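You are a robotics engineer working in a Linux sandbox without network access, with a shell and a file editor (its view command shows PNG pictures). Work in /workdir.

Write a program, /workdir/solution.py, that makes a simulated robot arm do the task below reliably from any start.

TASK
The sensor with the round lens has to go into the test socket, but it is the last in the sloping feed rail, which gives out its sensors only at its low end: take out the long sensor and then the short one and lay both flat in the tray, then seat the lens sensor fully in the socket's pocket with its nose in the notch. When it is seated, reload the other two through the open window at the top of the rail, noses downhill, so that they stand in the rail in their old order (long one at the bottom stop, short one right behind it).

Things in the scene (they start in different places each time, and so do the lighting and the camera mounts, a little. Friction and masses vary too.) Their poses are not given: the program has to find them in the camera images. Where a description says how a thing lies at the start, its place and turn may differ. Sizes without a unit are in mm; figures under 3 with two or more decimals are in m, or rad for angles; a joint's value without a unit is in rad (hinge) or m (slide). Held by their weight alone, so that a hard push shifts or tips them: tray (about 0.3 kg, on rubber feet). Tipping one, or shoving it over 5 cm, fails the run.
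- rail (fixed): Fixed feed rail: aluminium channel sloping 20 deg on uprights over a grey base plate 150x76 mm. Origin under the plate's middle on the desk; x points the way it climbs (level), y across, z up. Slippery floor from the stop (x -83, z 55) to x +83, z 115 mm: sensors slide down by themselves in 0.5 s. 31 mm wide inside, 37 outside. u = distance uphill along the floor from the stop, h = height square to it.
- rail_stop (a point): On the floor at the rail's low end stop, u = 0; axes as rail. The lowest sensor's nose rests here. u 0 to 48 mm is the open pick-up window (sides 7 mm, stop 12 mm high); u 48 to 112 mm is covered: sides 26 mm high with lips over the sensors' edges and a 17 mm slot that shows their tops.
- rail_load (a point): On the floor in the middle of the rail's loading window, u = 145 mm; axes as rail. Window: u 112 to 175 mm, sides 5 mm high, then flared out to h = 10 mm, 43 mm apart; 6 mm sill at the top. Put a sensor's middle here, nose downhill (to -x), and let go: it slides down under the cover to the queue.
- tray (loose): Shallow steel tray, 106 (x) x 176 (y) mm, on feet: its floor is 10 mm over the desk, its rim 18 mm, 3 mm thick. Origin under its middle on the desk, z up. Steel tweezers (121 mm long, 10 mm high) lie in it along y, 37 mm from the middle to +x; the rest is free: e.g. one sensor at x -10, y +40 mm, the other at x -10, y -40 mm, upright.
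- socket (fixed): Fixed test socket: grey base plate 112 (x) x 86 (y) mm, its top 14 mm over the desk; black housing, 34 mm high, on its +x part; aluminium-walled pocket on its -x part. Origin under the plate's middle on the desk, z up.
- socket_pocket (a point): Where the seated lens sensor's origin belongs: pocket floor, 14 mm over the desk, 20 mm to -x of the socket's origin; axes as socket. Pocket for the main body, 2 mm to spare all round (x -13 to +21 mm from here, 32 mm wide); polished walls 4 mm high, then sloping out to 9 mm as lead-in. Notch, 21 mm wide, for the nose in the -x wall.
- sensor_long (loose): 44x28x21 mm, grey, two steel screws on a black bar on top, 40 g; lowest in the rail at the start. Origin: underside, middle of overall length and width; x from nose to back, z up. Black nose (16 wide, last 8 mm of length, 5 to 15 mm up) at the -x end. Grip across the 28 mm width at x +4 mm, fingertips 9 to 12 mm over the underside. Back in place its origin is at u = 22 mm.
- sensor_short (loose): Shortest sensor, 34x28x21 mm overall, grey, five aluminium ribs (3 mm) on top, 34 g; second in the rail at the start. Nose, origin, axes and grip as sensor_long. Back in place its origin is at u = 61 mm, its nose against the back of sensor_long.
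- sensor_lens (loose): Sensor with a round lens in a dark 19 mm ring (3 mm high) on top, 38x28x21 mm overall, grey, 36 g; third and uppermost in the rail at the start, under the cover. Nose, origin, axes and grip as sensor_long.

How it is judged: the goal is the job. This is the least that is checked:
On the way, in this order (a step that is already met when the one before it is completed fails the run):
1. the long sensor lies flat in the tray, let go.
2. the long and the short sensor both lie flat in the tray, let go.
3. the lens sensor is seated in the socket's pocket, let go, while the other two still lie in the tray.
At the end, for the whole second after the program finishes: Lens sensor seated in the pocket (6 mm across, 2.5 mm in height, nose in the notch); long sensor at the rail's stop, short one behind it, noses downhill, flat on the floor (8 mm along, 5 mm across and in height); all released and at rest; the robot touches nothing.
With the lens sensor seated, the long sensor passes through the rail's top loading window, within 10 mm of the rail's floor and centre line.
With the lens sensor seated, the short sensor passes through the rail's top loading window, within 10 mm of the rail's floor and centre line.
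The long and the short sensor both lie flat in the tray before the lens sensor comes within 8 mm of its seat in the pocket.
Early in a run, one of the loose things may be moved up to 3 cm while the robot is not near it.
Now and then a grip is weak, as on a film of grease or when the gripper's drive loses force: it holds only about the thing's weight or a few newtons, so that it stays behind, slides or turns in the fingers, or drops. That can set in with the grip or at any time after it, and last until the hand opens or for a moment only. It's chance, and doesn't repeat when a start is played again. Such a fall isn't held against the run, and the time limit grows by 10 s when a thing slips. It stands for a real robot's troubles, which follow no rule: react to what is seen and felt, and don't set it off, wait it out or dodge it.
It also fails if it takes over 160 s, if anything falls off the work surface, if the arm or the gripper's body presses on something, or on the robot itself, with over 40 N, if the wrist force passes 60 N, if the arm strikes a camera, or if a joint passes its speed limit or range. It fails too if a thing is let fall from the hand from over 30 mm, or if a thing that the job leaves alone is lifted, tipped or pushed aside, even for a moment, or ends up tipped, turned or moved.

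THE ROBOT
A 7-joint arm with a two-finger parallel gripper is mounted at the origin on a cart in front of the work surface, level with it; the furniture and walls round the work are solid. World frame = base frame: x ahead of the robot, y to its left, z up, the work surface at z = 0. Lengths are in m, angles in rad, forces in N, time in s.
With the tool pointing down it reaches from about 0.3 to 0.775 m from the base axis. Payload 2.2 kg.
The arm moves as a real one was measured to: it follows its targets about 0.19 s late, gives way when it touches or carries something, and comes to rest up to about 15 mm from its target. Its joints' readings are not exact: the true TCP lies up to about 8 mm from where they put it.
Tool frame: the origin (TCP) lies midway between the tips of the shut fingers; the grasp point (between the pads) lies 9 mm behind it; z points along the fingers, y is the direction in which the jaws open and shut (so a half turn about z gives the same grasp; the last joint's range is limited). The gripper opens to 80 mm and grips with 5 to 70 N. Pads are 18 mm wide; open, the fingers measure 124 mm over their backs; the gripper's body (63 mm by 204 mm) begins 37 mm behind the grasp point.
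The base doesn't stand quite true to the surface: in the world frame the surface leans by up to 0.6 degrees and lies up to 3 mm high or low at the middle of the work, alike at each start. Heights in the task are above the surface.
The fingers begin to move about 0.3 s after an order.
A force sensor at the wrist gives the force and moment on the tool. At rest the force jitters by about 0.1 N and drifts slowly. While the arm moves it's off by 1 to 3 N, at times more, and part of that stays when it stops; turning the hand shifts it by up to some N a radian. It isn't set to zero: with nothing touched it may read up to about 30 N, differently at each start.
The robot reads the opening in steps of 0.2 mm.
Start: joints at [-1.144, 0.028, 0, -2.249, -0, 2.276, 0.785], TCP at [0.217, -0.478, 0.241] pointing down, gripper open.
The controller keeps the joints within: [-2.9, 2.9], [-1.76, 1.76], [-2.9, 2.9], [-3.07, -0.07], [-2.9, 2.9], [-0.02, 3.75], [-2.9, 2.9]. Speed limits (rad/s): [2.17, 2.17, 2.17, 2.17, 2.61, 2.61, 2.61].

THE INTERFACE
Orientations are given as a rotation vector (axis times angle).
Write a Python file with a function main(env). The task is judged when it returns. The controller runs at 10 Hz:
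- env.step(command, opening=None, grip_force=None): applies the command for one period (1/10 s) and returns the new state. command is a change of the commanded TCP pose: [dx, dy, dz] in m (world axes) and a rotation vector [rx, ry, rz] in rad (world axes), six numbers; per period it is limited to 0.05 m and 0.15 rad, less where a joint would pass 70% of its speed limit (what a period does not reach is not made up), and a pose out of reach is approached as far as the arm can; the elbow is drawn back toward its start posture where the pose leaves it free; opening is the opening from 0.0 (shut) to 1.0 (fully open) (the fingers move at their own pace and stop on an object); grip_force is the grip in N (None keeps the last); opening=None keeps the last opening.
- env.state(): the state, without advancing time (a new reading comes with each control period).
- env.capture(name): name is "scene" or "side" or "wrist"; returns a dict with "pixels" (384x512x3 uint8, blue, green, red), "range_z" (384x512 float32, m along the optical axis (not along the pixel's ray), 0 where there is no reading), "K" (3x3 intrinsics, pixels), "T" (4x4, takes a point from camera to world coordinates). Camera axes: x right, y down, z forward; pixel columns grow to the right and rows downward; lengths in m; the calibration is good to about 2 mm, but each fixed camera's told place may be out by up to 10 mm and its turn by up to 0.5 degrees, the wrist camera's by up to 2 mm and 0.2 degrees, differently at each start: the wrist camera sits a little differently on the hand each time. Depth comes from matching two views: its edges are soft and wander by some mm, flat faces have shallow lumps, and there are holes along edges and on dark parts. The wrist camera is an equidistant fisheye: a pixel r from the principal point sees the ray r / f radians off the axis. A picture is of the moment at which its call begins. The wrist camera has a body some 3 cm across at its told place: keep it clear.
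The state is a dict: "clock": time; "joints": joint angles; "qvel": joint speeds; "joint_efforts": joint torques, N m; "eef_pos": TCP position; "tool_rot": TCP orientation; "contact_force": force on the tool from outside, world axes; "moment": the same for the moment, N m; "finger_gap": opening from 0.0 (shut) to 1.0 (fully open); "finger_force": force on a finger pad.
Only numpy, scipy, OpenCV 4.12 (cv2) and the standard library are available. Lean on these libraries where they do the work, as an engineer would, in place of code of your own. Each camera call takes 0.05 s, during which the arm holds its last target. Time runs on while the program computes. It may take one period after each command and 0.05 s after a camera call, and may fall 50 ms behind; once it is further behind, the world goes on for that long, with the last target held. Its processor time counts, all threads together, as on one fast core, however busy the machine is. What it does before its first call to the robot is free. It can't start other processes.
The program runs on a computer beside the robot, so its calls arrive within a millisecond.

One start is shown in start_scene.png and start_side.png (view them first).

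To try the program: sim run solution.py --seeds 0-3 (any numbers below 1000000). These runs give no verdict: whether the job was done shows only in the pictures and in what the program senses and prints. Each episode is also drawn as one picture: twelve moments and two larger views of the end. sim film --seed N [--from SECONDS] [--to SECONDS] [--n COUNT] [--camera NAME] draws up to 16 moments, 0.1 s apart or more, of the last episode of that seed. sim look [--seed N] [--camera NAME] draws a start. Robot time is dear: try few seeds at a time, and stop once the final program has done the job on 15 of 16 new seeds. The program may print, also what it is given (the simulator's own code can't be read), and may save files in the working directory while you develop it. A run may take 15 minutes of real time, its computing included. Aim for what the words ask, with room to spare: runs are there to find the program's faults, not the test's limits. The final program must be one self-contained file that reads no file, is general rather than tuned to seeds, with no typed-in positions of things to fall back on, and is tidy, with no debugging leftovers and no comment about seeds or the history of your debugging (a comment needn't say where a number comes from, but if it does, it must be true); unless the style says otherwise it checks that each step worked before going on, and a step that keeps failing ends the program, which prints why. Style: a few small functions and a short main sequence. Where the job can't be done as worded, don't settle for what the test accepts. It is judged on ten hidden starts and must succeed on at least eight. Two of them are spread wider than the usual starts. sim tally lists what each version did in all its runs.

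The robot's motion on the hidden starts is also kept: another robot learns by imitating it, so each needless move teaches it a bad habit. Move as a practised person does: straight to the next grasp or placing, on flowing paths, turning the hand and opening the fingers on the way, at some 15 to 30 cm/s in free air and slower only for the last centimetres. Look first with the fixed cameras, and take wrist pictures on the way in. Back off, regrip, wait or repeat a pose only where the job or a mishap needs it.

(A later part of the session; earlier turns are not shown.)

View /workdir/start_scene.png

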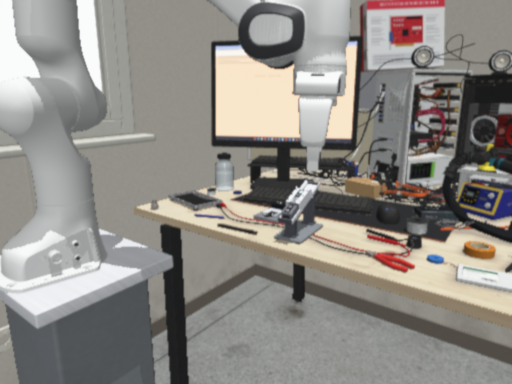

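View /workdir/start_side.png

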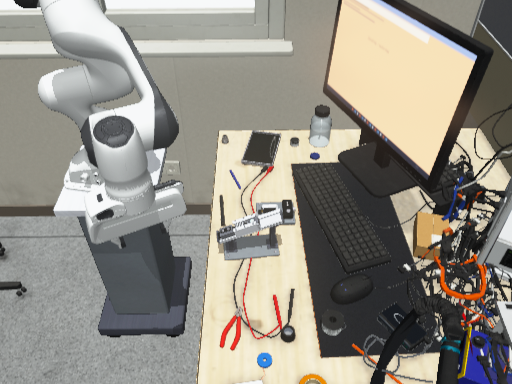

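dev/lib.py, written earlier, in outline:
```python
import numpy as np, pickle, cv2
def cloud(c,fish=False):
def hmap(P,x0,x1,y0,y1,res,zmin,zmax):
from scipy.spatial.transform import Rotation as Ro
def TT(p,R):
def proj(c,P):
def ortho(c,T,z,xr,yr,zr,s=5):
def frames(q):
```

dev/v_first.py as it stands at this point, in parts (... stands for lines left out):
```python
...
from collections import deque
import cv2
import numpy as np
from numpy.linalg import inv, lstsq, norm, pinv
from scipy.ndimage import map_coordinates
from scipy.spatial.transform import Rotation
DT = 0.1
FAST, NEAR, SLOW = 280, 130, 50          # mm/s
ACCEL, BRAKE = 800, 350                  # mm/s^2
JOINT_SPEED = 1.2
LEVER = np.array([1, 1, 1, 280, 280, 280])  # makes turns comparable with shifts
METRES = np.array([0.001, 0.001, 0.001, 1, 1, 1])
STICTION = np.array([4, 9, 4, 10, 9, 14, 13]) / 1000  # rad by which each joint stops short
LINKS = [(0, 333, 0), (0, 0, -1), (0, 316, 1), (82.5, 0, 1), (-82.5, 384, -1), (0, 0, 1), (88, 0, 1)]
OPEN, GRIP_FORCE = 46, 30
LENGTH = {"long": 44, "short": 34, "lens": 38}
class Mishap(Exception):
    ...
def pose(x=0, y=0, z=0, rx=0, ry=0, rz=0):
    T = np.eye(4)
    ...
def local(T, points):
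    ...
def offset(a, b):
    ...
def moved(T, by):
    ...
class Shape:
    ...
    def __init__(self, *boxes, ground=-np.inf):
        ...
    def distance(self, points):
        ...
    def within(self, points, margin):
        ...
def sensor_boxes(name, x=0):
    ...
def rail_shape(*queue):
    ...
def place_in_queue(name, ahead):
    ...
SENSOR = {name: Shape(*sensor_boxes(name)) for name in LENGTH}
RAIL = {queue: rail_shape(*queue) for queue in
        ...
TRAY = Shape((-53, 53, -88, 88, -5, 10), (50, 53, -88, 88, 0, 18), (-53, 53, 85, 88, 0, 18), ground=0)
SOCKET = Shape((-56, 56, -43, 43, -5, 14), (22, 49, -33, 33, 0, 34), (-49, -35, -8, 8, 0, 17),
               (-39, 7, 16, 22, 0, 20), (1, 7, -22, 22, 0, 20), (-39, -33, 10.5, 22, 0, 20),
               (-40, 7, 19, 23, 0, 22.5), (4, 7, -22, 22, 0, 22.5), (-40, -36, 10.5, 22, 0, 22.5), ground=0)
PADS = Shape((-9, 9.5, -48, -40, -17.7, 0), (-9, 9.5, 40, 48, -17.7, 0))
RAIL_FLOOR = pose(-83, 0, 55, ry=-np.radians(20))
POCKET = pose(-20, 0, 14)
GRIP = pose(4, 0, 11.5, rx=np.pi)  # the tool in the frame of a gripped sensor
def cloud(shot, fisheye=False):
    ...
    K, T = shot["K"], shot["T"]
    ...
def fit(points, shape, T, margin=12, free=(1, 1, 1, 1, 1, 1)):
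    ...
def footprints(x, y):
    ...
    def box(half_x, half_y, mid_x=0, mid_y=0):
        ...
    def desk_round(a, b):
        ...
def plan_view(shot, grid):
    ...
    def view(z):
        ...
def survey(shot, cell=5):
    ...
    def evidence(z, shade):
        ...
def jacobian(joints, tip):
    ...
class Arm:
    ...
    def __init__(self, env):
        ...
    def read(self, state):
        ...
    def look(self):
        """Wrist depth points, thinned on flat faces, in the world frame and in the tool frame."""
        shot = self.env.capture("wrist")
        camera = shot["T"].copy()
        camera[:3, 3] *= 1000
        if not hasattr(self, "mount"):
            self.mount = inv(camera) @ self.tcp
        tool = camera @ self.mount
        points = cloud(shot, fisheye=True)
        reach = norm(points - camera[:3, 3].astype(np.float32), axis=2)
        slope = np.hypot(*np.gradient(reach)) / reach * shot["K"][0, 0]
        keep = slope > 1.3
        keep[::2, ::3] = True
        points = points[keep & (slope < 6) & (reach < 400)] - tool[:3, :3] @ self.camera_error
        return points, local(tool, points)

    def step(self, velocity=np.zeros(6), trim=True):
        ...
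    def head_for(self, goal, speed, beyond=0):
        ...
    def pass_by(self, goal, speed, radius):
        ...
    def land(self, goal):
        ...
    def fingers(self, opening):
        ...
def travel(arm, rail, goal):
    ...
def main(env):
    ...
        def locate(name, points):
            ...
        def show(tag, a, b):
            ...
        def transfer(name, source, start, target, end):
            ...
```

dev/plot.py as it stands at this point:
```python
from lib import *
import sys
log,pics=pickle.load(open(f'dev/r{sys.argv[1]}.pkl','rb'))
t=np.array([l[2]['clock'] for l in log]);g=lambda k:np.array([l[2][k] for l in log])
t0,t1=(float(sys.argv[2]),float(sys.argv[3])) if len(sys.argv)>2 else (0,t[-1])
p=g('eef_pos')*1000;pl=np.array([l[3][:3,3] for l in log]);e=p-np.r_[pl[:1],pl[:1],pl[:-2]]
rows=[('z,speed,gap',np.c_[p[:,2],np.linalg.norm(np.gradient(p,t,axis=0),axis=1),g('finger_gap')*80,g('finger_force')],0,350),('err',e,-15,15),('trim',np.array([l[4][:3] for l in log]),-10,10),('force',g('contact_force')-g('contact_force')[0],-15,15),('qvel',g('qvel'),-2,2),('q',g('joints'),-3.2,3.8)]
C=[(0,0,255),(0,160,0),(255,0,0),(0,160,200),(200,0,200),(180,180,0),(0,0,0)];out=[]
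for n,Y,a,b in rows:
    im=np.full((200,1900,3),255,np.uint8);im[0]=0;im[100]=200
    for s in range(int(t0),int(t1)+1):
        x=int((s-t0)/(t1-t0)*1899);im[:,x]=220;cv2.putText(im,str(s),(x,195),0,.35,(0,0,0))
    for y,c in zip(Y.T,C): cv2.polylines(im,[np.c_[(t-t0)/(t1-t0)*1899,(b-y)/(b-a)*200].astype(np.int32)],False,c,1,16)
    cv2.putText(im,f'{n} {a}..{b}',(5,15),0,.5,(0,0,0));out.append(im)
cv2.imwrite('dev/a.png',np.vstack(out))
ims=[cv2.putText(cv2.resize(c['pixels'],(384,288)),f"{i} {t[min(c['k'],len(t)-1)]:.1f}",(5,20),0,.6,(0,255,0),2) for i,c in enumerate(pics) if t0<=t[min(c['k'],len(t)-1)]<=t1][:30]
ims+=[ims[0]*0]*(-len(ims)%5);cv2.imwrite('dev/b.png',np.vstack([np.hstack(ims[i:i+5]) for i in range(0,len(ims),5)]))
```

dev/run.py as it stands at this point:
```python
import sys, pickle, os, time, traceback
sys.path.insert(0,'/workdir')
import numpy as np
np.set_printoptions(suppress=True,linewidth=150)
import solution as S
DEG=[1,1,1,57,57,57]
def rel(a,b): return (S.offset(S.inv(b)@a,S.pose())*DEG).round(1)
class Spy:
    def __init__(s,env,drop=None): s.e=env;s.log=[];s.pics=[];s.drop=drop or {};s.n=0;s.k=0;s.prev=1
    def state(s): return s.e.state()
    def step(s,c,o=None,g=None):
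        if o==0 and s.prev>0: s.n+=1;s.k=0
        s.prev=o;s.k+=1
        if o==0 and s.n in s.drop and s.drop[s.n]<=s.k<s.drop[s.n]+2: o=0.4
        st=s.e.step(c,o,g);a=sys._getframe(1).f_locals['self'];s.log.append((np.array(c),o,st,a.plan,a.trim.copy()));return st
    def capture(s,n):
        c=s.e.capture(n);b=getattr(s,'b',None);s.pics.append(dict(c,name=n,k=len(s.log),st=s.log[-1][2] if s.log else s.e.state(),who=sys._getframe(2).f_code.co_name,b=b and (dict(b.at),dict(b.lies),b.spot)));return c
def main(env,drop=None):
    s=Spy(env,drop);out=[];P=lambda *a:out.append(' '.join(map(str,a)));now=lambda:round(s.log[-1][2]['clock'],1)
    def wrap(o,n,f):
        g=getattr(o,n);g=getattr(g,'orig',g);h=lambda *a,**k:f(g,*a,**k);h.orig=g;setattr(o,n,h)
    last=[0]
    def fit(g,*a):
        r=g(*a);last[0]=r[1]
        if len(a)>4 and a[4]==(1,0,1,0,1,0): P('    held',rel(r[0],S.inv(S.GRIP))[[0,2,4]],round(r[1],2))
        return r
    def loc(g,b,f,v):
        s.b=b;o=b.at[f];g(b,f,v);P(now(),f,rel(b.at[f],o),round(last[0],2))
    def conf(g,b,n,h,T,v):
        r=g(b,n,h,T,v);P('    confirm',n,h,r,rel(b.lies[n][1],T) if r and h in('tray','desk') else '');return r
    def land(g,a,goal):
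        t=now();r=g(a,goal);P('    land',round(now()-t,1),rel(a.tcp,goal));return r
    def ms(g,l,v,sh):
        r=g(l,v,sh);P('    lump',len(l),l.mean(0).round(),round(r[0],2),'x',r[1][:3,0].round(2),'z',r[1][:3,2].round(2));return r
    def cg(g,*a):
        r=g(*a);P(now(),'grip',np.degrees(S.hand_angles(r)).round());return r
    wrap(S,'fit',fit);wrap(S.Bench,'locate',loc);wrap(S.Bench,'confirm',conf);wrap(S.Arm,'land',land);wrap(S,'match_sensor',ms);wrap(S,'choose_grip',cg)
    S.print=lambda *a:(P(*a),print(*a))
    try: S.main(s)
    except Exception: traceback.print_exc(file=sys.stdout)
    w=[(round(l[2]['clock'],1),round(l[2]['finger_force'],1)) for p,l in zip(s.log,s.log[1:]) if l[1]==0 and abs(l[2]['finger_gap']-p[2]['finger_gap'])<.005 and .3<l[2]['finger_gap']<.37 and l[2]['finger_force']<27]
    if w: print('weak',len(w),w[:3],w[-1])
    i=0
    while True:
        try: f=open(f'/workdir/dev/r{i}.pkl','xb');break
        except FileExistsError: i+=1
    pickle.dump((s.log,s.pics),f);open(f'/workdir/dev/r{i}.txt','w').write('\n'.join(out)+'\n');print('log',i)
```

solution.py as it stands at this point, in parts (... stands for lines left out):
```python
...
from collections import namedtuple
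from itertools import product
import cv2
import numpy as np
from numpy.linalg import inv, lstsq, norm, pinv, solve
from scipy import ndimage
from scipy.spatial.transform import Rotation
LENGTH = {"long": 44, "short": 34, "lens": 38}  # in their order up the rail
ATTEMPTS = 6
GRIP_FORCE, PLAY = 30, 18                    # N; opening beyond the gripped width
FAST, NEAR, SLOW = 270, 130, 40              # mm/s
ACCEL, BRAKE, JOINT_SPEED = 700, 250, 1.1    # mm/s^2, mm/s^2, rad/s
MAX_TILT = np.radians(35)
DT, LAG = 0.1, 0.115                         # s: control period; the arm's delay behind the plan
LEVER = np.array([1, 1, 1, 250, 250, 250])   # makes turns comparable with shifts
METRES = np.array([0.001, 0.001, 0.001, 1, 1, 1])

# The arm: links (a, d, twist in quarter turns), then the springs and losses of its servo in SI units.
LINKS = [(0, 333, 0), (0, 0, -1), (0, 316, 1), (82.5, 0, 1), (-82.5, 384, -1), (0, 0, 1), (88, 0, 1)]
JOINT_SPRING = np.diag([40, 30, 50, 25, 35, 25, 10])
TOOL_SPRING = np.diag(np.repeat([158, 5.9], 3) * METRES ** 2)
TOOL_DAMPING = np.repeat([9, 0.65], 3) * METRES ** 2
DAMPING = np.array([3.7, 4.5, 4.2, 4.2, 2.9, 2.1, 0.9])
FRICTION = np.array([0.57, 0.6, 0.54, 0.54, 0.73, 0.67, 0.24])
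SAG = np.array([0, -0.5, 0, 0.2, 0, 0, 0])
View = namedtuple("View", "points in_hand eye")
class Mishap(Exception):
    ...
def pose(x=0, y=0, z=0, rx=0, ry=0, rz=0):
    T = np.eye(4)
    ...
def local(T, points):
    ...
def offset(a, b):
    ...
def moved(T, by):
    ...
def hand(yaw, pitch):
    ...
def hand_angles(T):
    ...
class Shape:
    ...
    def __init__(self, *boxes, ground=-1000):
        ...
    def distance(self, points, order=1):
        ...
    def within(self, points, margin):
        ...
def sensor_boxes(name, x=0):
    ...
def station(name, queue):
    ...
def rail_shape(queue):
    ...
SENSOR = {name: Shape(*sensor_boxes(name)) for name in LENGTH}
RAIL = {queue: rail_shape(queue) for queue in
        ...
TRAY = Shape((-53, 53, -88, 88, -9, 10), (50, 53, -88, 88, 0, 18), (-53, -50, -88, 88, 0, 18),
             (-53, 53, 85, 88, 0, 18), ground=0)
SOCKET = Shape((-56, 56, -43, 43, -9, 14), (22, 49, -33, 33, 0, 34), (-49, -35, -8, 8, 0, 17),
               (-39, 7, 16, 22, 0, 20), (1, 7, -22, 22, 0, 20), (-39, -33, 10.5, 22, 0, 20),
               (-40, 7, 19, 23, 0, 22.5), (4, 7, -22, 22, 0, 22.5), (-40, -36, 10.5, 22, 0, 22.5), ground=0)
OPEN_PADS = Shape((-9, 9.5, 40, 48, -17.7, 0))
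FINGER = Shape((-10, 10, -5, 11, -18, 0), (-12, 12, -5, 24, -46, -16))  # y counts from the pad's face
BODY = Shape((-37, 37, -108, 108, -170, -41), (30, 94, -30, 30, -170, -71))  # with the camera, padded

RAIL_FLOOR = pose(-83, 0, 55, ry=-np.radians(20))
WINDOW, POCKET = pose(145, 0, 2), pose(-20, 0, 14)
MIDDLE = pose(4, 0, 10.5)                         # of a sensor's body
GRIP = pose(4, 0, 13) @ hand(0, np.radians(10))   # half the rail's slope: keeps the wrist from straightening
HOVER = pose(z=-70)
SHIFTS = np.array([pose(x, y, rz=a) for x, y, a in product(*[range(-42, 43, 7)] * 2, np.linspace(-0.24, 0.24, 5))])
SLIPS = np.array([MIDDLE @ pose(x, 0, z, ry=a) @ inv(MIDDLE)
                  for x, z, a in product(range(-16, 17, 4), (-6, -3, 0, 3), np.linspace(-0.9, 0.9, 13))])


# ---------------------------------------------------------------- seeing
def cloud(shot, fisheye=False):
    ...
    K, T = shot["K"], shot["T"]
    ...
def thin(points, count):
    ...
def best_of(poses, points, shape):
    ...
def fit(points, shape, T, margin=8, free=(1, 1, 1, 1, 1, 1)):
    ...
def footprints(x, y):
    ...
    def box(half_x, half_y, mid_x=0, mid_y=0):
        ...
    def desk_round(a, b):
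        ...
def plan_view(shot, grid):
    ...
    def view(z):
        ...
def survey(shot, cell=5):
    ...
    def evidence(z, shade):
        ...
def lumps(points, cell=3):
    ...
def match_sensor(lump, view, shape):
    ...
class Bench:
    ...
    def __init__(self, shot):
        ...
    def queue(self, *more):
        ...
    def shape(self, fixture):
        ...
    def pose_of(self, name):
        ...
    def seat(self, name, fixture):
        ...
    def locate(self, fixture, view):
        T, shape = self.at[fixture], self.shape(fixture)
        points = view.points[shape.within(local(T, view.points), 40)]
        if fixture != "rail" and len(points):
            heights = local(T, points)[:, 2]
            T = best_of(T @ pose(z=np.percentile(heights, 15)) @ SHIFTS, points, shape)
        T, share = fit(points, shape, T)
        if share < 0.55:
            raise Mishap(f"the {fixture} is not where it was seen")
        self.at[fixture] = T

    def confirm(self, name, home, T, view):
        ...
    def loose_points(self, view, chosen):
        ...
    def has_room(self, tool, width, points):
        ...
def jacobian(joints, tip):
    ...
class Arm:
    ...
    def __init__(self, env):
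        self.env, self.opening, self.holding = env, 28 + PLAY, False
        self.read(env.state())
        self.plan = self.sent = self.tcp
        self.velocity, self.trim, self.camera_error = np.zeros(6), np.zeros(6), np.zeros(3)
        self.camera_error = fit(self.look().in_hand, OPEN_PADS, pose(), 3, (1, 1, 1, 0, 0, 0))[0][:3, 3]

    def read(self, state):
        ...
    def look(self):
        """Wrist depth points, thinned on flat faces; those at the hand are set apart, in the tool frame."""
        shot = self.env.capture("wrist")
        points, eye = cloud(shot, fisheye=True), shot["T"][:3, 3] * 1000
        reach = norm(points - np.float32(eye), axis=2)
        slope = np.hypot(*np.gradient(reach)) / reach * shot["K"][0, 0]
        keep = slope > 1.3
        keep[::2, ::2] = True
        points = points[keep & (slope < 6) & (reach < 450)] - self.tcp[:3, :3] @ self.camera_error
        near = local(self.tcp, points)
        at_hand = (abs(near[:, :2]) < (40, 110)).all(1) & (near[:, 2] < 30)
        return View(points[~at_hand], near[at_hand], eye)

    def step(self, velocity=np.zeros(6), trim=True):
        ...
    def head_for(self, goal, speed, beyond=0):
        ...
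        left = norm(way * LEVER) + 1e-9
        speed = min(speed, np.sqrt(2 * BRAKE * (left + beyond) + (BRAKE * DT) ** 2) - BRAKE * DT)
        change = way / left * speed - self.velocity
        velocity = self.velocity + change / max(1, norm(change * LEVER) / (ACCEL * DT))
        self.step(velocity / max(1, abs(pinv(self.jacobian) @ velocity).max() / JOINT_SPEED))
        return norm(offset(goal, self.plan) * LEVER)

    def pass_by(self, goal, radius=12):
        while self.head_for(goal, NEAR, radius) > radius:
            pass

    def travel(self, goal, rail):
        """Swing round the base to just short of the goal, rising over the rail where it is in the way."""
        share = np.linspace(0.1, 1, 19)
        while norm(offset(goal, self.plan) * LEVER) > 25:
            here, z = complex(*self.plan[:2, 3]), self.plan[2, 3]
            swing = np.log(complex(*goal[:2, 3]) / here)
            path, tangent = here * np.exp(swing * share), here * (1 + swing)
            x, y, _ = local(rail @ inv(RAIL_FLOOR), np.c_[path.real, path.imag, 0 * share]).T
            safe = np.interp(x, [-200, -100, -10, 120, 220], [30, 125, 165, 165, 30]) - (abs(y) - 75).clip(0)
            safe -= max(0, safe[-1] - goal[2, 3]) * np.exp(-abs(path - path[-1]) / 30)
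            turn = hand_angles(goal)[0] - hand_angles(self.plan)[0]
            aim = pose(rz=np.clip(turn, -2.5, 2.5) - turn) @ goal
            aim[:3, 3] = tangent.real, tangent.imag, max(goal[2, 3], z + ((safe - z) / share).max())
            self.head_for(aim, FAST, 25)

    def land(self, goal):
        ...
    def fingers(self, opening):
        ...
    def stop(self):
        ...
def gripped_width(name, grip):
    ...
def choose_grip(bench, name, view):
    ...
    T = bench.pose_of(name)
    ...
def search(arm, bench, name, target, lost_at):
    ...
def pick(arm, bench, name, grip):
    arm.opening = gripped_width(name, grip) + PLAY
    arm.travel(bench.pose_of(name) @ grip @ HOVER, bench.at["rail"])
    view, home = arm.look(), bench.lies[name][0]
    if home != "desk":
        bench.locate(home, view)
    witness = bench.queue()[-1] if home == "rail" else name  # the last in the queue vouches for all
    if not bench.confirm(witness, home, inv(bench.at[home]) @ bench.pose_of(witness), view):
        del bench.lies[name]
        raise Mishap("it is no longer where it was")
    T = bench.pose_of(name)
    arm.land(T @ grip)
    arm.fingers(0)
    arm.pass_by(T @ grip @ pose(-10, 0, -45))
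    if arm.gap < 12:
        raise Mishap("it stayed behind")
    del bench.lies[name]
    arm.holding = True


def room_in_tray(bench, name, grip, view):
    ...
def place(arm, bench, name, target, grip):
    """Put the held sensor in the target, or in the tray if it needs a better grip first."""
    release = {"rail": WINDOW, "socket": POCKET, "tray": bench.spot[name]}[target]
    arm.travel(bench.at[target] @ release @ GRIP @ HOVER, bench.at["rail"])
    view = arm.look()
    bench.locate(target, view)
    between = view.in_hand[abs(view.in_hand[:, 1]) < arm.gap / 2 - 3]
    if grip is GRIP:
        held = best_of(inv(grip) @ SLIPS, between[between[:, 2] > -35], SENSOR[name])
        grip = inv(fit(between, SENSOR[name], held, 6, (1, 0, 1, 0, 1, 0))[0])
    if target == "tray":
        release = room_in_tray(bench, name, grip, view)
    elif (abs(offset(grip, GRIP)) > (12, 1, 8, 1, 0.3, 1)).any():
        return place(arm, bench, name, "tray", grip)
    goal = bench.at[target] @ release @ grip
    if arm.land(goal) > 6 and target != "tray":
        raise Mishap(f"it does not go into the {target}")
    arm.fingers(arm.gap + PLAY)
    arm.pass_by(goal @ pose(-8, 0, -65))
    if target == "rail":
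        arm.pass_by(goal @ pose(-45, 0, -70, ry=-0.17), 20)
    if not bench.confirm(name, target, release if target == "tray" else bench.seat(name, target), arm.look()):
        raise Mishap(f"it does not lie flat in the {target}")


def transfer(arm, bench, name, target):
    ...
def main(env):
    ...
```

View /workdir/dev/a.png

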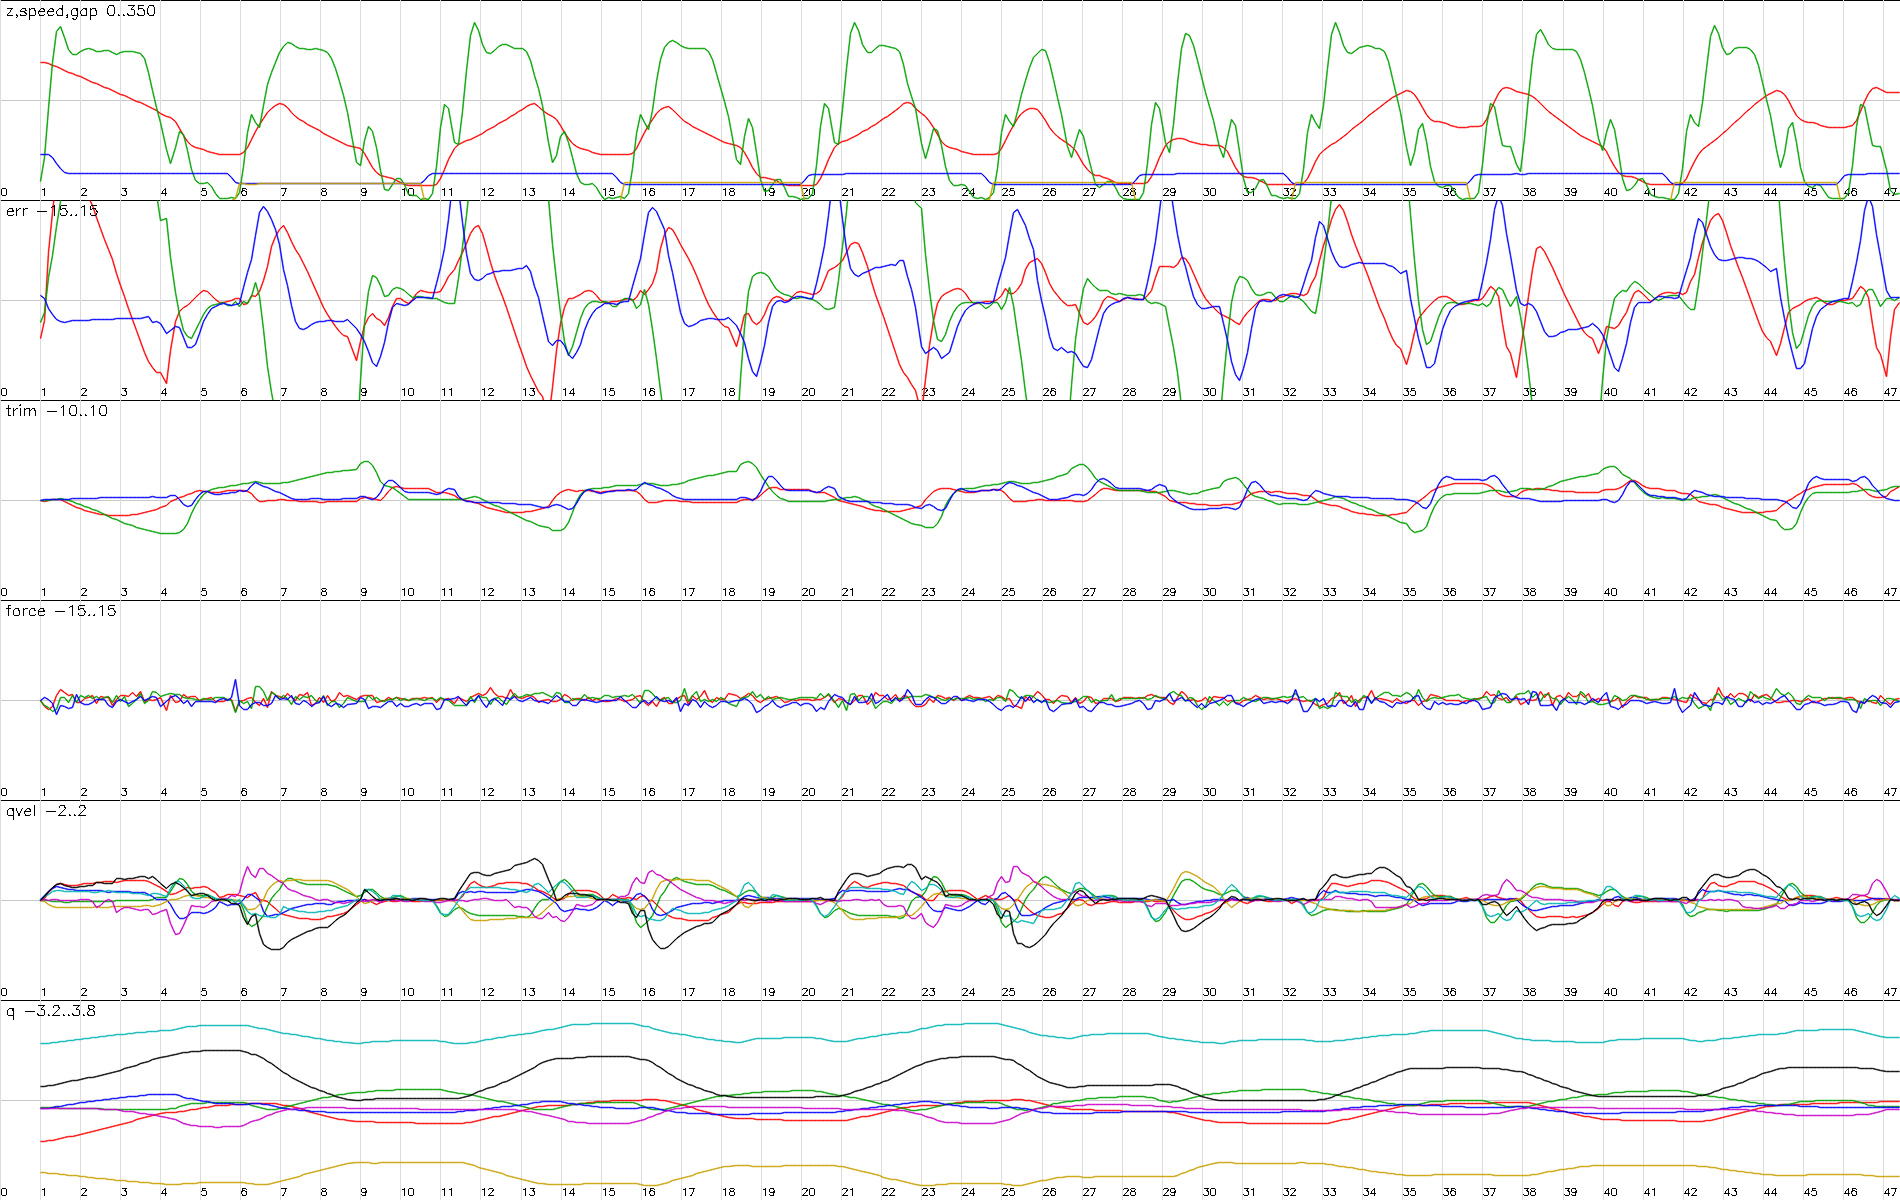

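```bash
cd /workdir; python3 - <<'E'
s=open('solution.py').read()
def rep(a,b):
    global s
    assert s.count(a)==1,a
    s=s.replace(a,b)
a=s.index("        T, shape = self.at[fixture], self.shape(fixture)");b=s.index("        if share < 0.55")
s=s[:a]+'''        T, shape = self.at[fixture], self.shape(fixture)
        points = view.points[shape.within(local(T, view.points), 40)]
        T, share = (T, 0) if fixture == "tray" else fit(points, shape, T)
        if share < 0.93 and len(points):  # seen only from afar so far, or free to move: search round
            mount = RAIL_FLOOR if fixture == "rail" else pose(z=np.percentile(local(self.at[fixture], points)[:, 2], 15))
            base = self.at[fixture] @ inv(RAIL_FLOOR) if fixture == "rail" else self.at[fixture]
            T, share = fit(points, shape, best_of(base @ SHIFTS @ mount, points, shape))
'''+s[b:]
rep('''        self.camera_error = fit(self.look().in_hand''','''        self.mount = inv(env.capture("wrist")["T"] * IN_MM) @ self.tcp
        self.camera_error = fit(self.look().in_hand''')
rep('''points, eye = cloud(shot, fisheye=True), shot["T"][:3, 3] * 1000''','''points, eye, tool = cloud(shot, fisheye=True), shot["T"][:3, 3] * 1000, shot["T"] * IN_MM @ self.mount''')
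rep("- self.tcp[:3, :3] @ self.camera_error\n        near = local(self.tcp, points)","- tool[:3, :3] @ self.camera_error\n        near = local(tool, points)")
rep("\n# The arm: links","IN_MM = np.array([[1, 1, 1, 1000]] * 3 + [[1, 1, 1, 1]])\n\n# The arm: links")
rep('''            safe -= max(0, safe[-1] - goal[2, 3]) * np.exp(-abs(path - path[-1]) / 30)
''','''            safe -= max(0, safe[-1] - goal[2, 3]) * np.exp(-abs(path - path[-1]) / 30)
            arch = goal[2, 3] + np.interp(abs(path - path[-1]), [0, 40, 100, 250], [0, 14, 10, -70])
            safe = np.maximum(safe, np.minimum(arch, z + abs(path - here)))
''')
rep("HOVER = pose(z=-70)","HOVER = pose(z=-60)")
rep("def pass_by(self, goal, radius=12)","def pass_by(self, goal, radius)")
rep("T @ grip @ pose(-10, 0, -45))","T @ grip @ pose(-14, 0, -60), 30)")
rep("goal @ pose(-8, 0, -65))","goal @ pose(-10, 0, -80), 35)")
rep("goal @ pose(-45, 0, -70, ry=-0.17), 20)","goal @ pose(-55, 0, -75, ry=-0.2), 35)")
open('solution.py','w').write(s)
E
sed -i 's/np.r_\[pl\[:1\],pl\[:1\],pl\[:-2\]\]/np.r_[pl[:1],pl[:-1]]/' dev/plot.py
sim run dev/run.py --seeds 3-10 | grep -v drawn; for i in 5 6; do cat dev/r$i.txt; done; python3 dev/plot.py 5
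```

View /workdir/dev/a.png

```text
seed 3: ran (47.9 s, 0.95 s of it while the program computed)
  peaks (forces smoothed over 0.04 s; joint_speed as a share of its limit): {'wrist_N': 4.94, 'joint_speed': 0.47}
  printed:
    9.5 s, long sensor: it does not lie flat in the tray
    18.7 s, short sensor: it does not lie flat in the tray
    27.2 s, lens sensor: it does not lie flat in the socket
    Done: lens sensor seated, long and short sensors back in the rail.
    weak 29 [(23.4, 23.0), (23.6, 22.7), (23.6, 22.7)] (26.3, 22.7)
    log 6
seed 4: ran (51.53 s, 0.98 s of it while the program computed)
  peaks (forces smoothed over 0.04 s; joint_speed as a share of its limit): {'wrist_N': 2.62, 'joint_speed': 0.38}
  printed:
    11.7 s, long sensor: it does not lie flat in the tray
    21.7 s, short sensor: it does not lie flat in the tray
    30.9 s, lens sensor: it does not lie flat in the socket
    Done: lens sensor seated, long and short sensors back in the rail.
    weak 1 [(35.4, 3.4)] (35.4, 3.4)
    log 7
seed 5: ran (44.42 s, 0.92 s of it while the program computed)
  peaks (forces smoothed over 0.04 s; joint_speed as a share of its limit): {'wrist_N': 5.69, 'joint_speed': 0.45}
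  printed:
    7.5 s, long sensor: it slipped out of the fingers
    16.3 s, short sensor: it does not lie flat in the tray
    25.7 s, lens sensor: it does not lie flat in the socket
    Done: lens sensor seated, long and short sensors back in the rail.
    weak 2 [(7.2, 22.5), (7.3, 2.4)] (7.3, 2.4)
    log 8
seed 6: ran (43.59 s, 1.04 s of it while the program computed)
  peaks (forces smoothed over 0.04 s; joint_speed as a share of its limit): {'wrist_N': 4.7, 'joint_speed': 0.34}
  printed:
    8.6 s, long sensor: it does not lie flat in the tray
    16.6 s, short sensor: it does not lie flat in the tray
    25.4 s, lens sensor: it does not lie flat in the socket
    Done: lens sensor seated, long and short sensors back in the rail.
    weak 31 [(4.8, 7.3), (4.9, 6.5), (5.0, 6.5)] (37.9, 2.7)
    log 5
seed 7: ran (46.0 s, 3.6 s of it while the program computed)
  peaks (forces smoothed over 0.04 s; joint_speed as a share of its limit): {'wrist_N': 2.11, 'joint_speed': 0.35}
  printed:
    9.7 s, long sensor: it does not lie flat in the tray
    19.3 s, short sensor: it does not lie flat in the tray
    27.9 s, lens sensor: it does not lie flat in the socket
    32.9 s, long sensor: it slipped out of the fingers
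    34.9 s, long sensor: it is no longer where it was
    37.3 s, long sensor: it is no longer where it was
    39.6 s, long sensor: it is no longer where it was
    41.8 s, long sensor: it is no longer where it was
    44.2 s, long sensor: it is no longer where it was
    Stopped: the long sensor could not be brought to the rail
    weak 2 [(32.6, 16.8), (32.7, 3.0)] (32.7, 3.0)
    log 10
seed 8: ran (48.06 s, 1.01 s of it while the program computed)
  peaks (forces smoothed over 0.04 s; joint_speed as a share of its limit): {'wrist_N': 2.23, 'joint_speed': 0.37}
  printed:
    10.9 s, long sensor: it does not lie flat in the tray
    19.6 s, short sensor: it does not lie flat in the tray
    29.6 s, lens sensor: it does not lie flat in the socket
    Done: lens sensor seated, long and short sensors back in the rail.
    log 11
seed 9: ran (20.82 s, 1.87 s of it while the program computed)
  peaks (forces smoothed over 0.04 s; joint_speed as a share of its limit): {'wrist_N': 1.87, 'joint_speed': 0.4}
  printed:
    9.6 s, long sensor: it does not lie flat in the tray
    15.5 s, short sensor: it slipped out of the fingers
    16.3 s, short sensor: it lies where the hand has no room
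    16.9 s, short sensor: it lies where the hand has no room
    17.6 s, short sensor: it lies where the hand has no room
    18.2 s, short sensor: it lies where the hand has no room
    18.9 s, short sensor: it lies where the hand has no room
    Stopped: the short sensor could not be brought to the tray
    weak 2 [(8.7, 16.8), (15.3, 5.7)] (15.3, 5.7)
    log 9
seed 10: ran (48.82 s, 0.97 s of it while the program computed)
  peaks (forces smoothed over 0.04 s; joint_speed as a share of its limit): {'wrist_N': 2.42, 'joint_speed': 0.4}
  printed:
    9.4 s, long sensor: it does not lie flat in the tray
    19.2 s, short sensor: it does not lie flat in the tray
    28.0 s, lens sensor: it does not lie flat in the socket
    Done: lens sensor seated, long and short sensors back in the rail.
    log 12
8 run
2.6 rail [-7.7 -3.   4.2 -1.8 -0.1 -3.7] 0.98
    confirm lens rail True 
    land 1.4 [-0.3 -0.1 -0.5  0.  -0.1 -0.1]
6.2 tray [ -3.5 -45.4   3.9  -0.6  -0.2   2.2] 0.89
    held [ 0.4 -0.   0.3] 1.0
    land 1.5 [-0.9  0.8  0.1  0.  -0.1 -0. ]
    confirm long tray False 
8.6 s, long sensor: it does not lie flat in the tray
    confirm long tray True [-1.  -2.2  0.  -0.  -0.  -0.5]
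10.8 rail [ 0.2  0.6  0.6  0.3  0.  -0.1] 0.98
    confirm lens rail True 
    land 1.3 [ 0.6 -0.8  0.1  0.  -0.1  0. ]
14.2 tray [ 0.2 -0.7 -0.9  0.1  0.2 -0.1] 0.88
    held [0.  0.5 0.4] 1.0
    land 1.5 [-0.7  1.   0.2 -0.1  0.1  0. ]
    confirm short tray False 
16.6 s, short sensor: it does not lie flat in the tray
    confirm short tray True [ 0.6 -1.9 -0.   0.  -0.  -1. ]
18.6 rail [ 0.   0.2 -0.1 -0.  -0.  -0.1] 0.98
    confirm lens rail True 
    land 1.4 [ 0.1 -0.9  0.2 -0.  -0.1 -0.1]
23.4 socket [-4.7 -3.   4.1  0.1 -0.5 -2. ] 0.96
    held [0.1 0.6 0.3] 0.99
    land 1.1 [ 0.2  1.5 -4.8 -0.1  0.1  0. ]
    confirm lens socket False 
25.4 s, lens sensor: it does not lie flat in the socket
    confirm lens socket True 
28.0 tray [-0.1  0.8  1.  -0.1  0.1  0.1] 0.84
    confirm long tray True [ 0.  -0.1  0.   0.  -0.   0.4]
    land 1.8 [ 0.6  0.  -0.9  0.   0.1 -0. ]
32.0 rail [ 0.9 -0.4  0.1 -0.8 -0.1  0.2] 0.98
    held [-0.8 -1.8 -0.7] 1.0
    land 1.2 [-0.5 -0.7 -0.8 -0.1 -0.2 -0.1]
    confirm long rail True 
35.6 tray [ 0.1 -1.3 -1.1 -0.1 -0.1 -0.1] 0.88
    confirm short tray True [ 0.4  1.6 -0.   0.  -0.   0.9]
    land 1.5 [-0.8  0.7 -0.2  0.   0.1  0.1]
39.1 rail [-0.2  0.   0.3  0.1  0.2 -0.1] 0.98
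    held [ 0.4 -3.6 -0.5] 1.0
    land 1.4 [-0.1 -1.2  0.2  0.  -0.1 -0.1]
    confirm short rail True 
Done: lens sensor seated, long and short sensors back in the rail.
2.9 rail [-9.2  4.2  5.4 -1.6 -0.3 -4. ] 0.98
    confirm lens rail True 
    land 1.4 [-1.  -0.7  0.1  0.1 -0.1  0. ]
7.0 tray [-3.1 14.3  5.2  0.  -0.5 -0.3] 0.89
    held [-0.6 -0.6 -0.3] 1.0
    land 1.6 [ 0.2  1.1  0.4 -0.  -0.1  0. ]
    confirm long tray False 
9.5 s, long sensor: it does not lie flat in the tray
    confirm long tray True [ 1.  -0.3 -0.   0.   0.  -1.8]
12.4 rail [ 0.3  0.6  0.4 -0.1 -0.  -0.1] 0.98
    confirm lens rail True 
    land 1.3 [-0.3 -0.4 -0.8  0.  -0.1  0.1]
16.4 tray [ 0.2  0.  -0.  -0.   0.3  0. ] 0.85
    held [0.2 0.3 0.9] 1.0
    land 1.4 [-0.   1.1 -0.1 -0.1  0.1  0.1]
    confirm short tray False 
18.7 s, short sensor: it does not lie flat in the tray
    confirm short tray True [ 2.2 -1.9 -0.  -0.   0.  -1. ]
21.4 rail [-0.1 -0.7  0.1  0.1  0.1  0.3] 0.98
    confirm lens rail True 
    land 1.2 [-0.3 -0.7 -0.4  0.  -0.1  0.1]
24.9 socket [ -0.7 -11.5   2.6  -0.7   0.    3.2] 0.95
    held [0.4 0.2 0.3] 1.0
    land 1.4 [-0.4 -0.8  0.3  0.1  0.2  0. ]
    confirm lens socket False 
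27.2 s, lens sensor: it does not lie flat in the socket
    confirm lens socket True 
31.0 tray [-0.4  0.2  0.2 -0.  -0.  -0. ] 0.84
    confirm long tray True [-0.  -0.4  0.   0.   0.   2.7]
    land 1.4 [-0.5  1.  -0.3  0.1 -0.1  0.2]
35.1 rail [ 0.8  1.   1.3 -0.1  0.3 -0.3] 0.98
    held [-0.7 -0.9 -1.1] 1.0
    land 1.4 [-0.3 -1.  -0.2  0.  -0.1 -0. ]
    confirm long rail True 
39.5 tray [ 0.4 -0.5 -0.3 -0.  -0.  -0. ] 0.87
    confirm short tray True [-0.3  1.9  0.  -0.   0.   0.5]
    land 1.4 [-0.5  0.9 -0.1 -0.   0.   0. ]
43.5 rail [ 0.1 -0.3 -1.3 -0.4 -0.5  0.1] 0.98
    held [-2.3 -1.2  0.5] 1.0
    land 1.4 [-0.5 -0.6 -0.3 -0.  -0.1  0. ]
    confirm short rail True 
Done: lens sensor seated, long and short sensors back in the rail.
```

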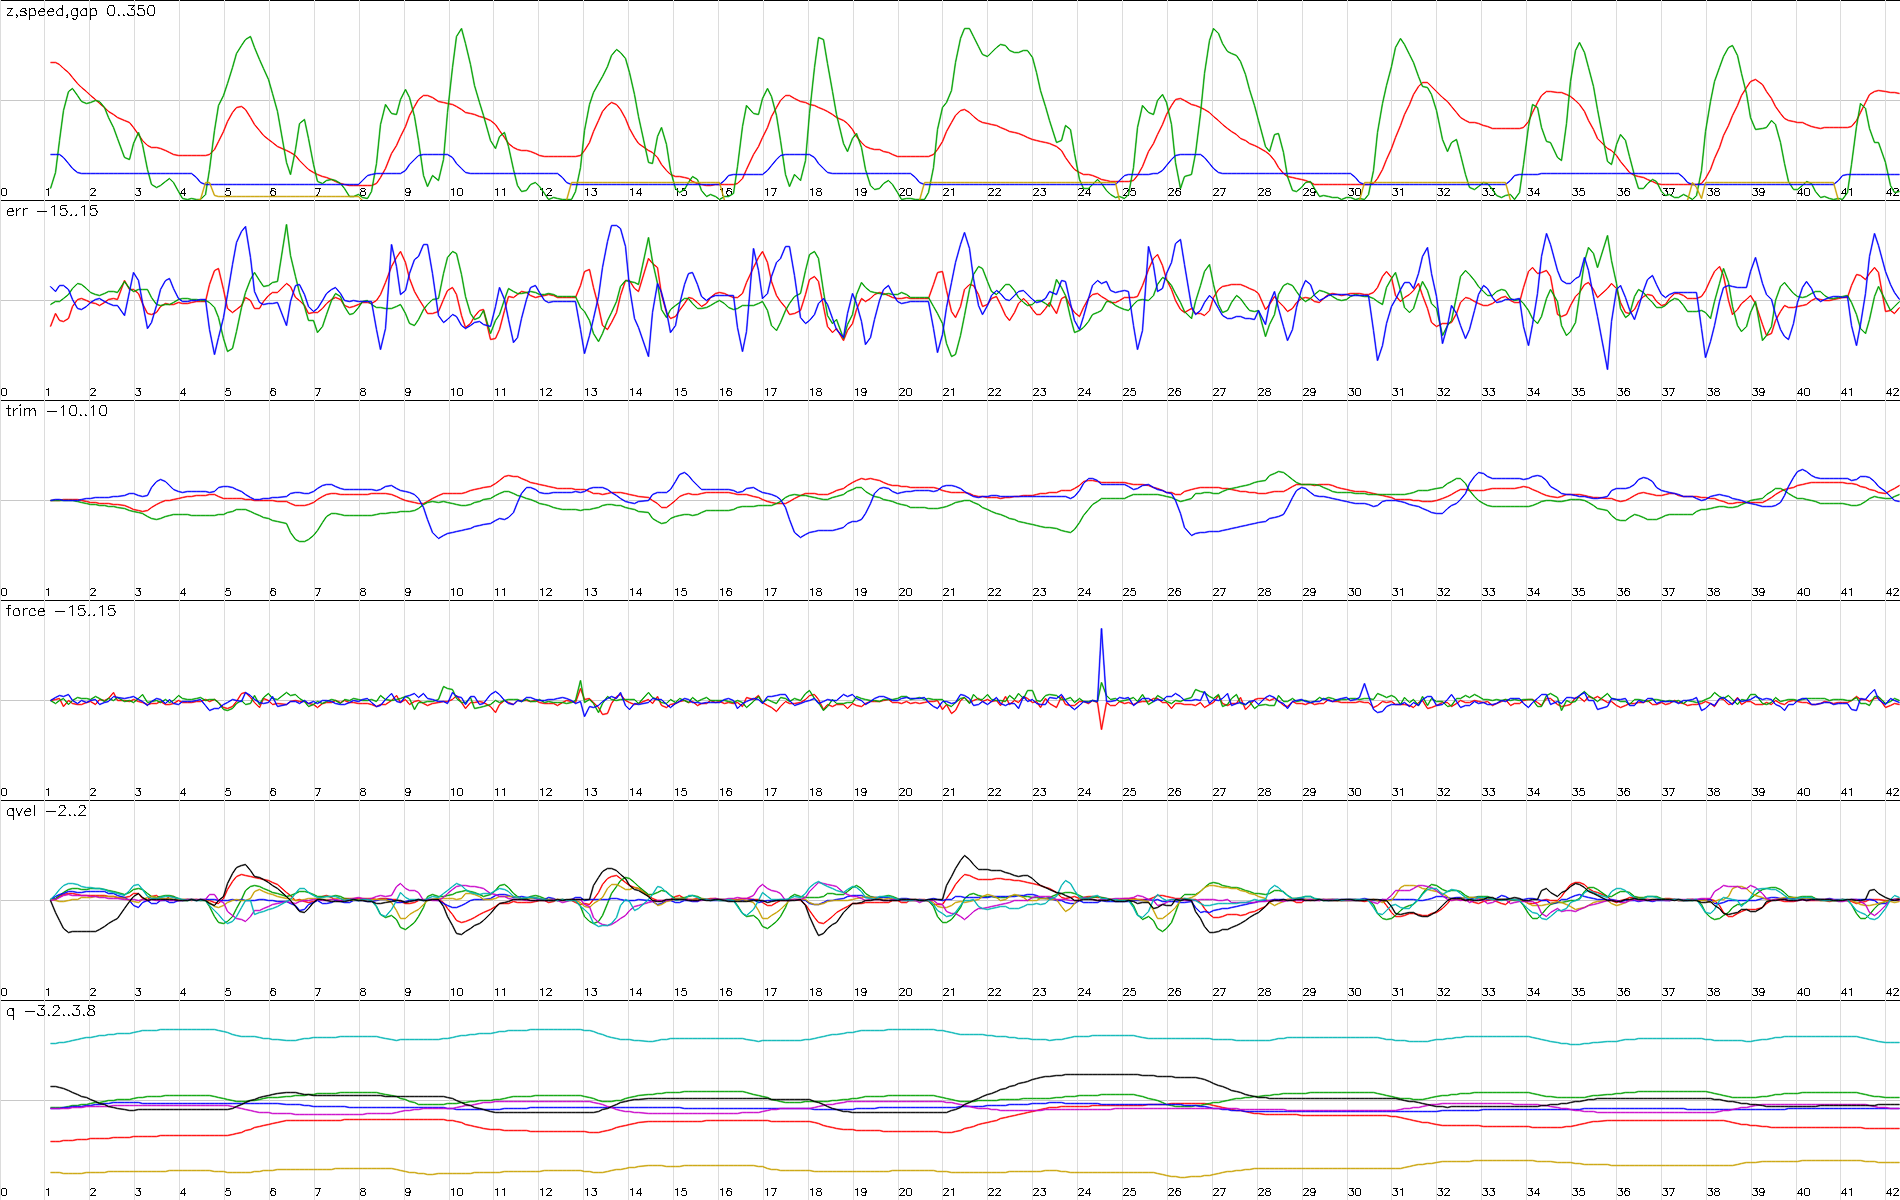

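```bash
cd /workdir; cat > dev/weak.py <<'E'
from lib import *
import sys
for i in sys.argv[1:]:
    log,pics=pickle.load(open(f'dev/r{i}.pkl','rb'));k=1
    while k<len(log)-10:
        s=log[k][2]
        if log[k][1]==0 and log[k-1][2]['finger_force']>27 and s['finger_force']<27:
            print(i,round(s['clock'],1),(s['eef_pos']*1000).round(),[(round(l[2]['finger_force']),round(l[2]['finger_gap']*80,1)) for l in log[k-2:k+8]]);k+=10
        k+=1
E
python3 dev/weak.py 5 6 7 8 9 10; sed -n '/slipped/,+12p' dev/r9.txt dev/r10.txt; cat > dev/show.py <<'E'
from lib import *
import sys
ims=[]
for a in sys.argv[1:]:
    i,t0,t1=a.split(':');log,pics=pickle.load(open(f'dev/r{i}.pkl','rb'))
    ims+=[cv2.putText(c['pixels'].copy(),f"r{i} #{j} {c['st']['clock']:.1f} {c['who']}",(5,20),0,.6,(0,255,0),2) for j,c in enumerate(pics) if float(t0)<=c['st']['clock']<=float(t1)]
ims+=[ims[0]*0]*(-len(ims)%4);cv2.imwrite('dev/b.png',np.vstack([np.hstack(ims[i:i+4]) for i in range(0,len(ims),4)]))
E
python3 dev/show.py 9:15:16.5 10:32:36 8:6:10 5:23:27
```

View /workdir/dev/b.png

```text
5 4.8 [ 425. -405.   88.] [(30, 27.5), (30, 27.5), (7, 27.8), (6, 27.8), (6, 27.8), (6, 27.8), (6, 27.8), (6, 27.8), (6, 27.8), (6, 27.8)]
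5 37.8 [ 518. -245.   27.] [(0, 30.4), (30, 27.5), (22, 27.5), (3, 27.8), (30, 27.3), (30, 27.3), (30, 27.3), (30, 27.3), (30, 27.3), (30, 27.3)]
6 23.4 [ 404. -250.   80.] [(30, 27.5), (30, 27.5), (23, 27.7), (23, 27.7), (23, 27.7), (23, 27.7), (23, 27.7), (23, 27.7), (23, 27.7), (23, 27.7)]
7 35.4 [ 499. -406.   29.] [(30, 27.5), (30, 27.5), (3, 27.8), (30, 26.8), (30, 26.8), (30, 26.8), (30, 26.8), (30, 26.8), (30, 26.8), (30, 26.8)]
8 7.2 [423. -31.  52.] [(30, 27.5), (30, 27.5), (22, 27.7), (2, 27.8), (0, 16.3), (0, 2.4), (4, 0.5), (0, 0.5), (0, 0.5), (0, 6.6)]
9 8.7 [511. 131.  30.] [(30, 27.5), (30, 27.5), (17, 27.7), (3, 27.8), (3, 27.8), (3, 27.8), (0, 33.9), (0, 43.0), (0, 45.4), (0, 45.6)]
9 15.3 [ 443. -363.   79.] [(30, 27.5), (30, 27.5), (6, 27.8), (5, 27.3), (0, 8.0), (0, 1.0), (0, 0.5), (0, 0.5), (0, 6.6), (0, 16.0)]
10 32.6 [480. 185.  28.] [(0, 30.4), (30, 27.5), (17, 27.7), (3, 27.8), (0, 24.3), (0, 5.6), (0, 0.7), (0, 0.5), (0, 0.5), (0, 6.6)]
15.5 s, short sensor: it slipped out of the fingers
    confirm short tray False 
    lump 740 [ 478. -358.   96.] 0.58 x [ 0.03 -1.    0.  ] z [-0.34 -0.01  0.94]
16.3 s, short sensor: it lies where the hand has no room
    confirm short tray False 
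    lump 814 [ 478. -358.   96.] 0.57 x [ 0.07 -1.    0.02] z [-0.34 -0.    0.94]
16.9 s, short sensor: it lies where the hand has no room
    confirm short tray False 
    lump 783 [ 478. -358.   96.] 0.57 x [-0.09  1.    0.02] z [-0.35 -0.05  0.94]
17.6 s, short sensor: it lies where the hand has no room
    confirm short tray False 
    lump 757 [ 478. -358.   96.] 0.58 x [-0.04  1.    0.01] z [-0.35 -0.02  0.94]
18.2 s, short sensor: it lies where the hand has no room
32.9 s, long sensor: it slipped out of the fingers
    confirm long rail False 
    lump 225 [374. 171.  24.] 0.04 x [0.58 0.77 0.27] z [ 0.36  0.06 -0.93]
    lump 805 [482. 185.  34.] 0.82 x [ 0.99 -0.16  0.02] z [-0.02 -0.    1.  ]
    lump 297 [601. 138.  27.] 0.7 x [-0.99 -0.11  0.01] z [-0.01 -0.01 -1.  ]
33.8 grip [ 0. 10.]
    confirm long desk False 
34.9 s, long sensor: it is no longer where it was
    confirm long rail False 
    lump 214 [374. 171.  23.] -0.02 x [0.46 0.85 0.26] z [ 0.45  0.03 -0.89]
    lump 790 [480. 185.  33.] 0.8 x [ 0.99 -0.11  0.01] z [-0.01 -0.01  1.  ]
    lump 318 [602. 138.  27.] 0.69 x [-0.84 -0.55  0.06] z [-0.05 -0.03 -1.  ]
36.1 grip [ 0. 10.]
```

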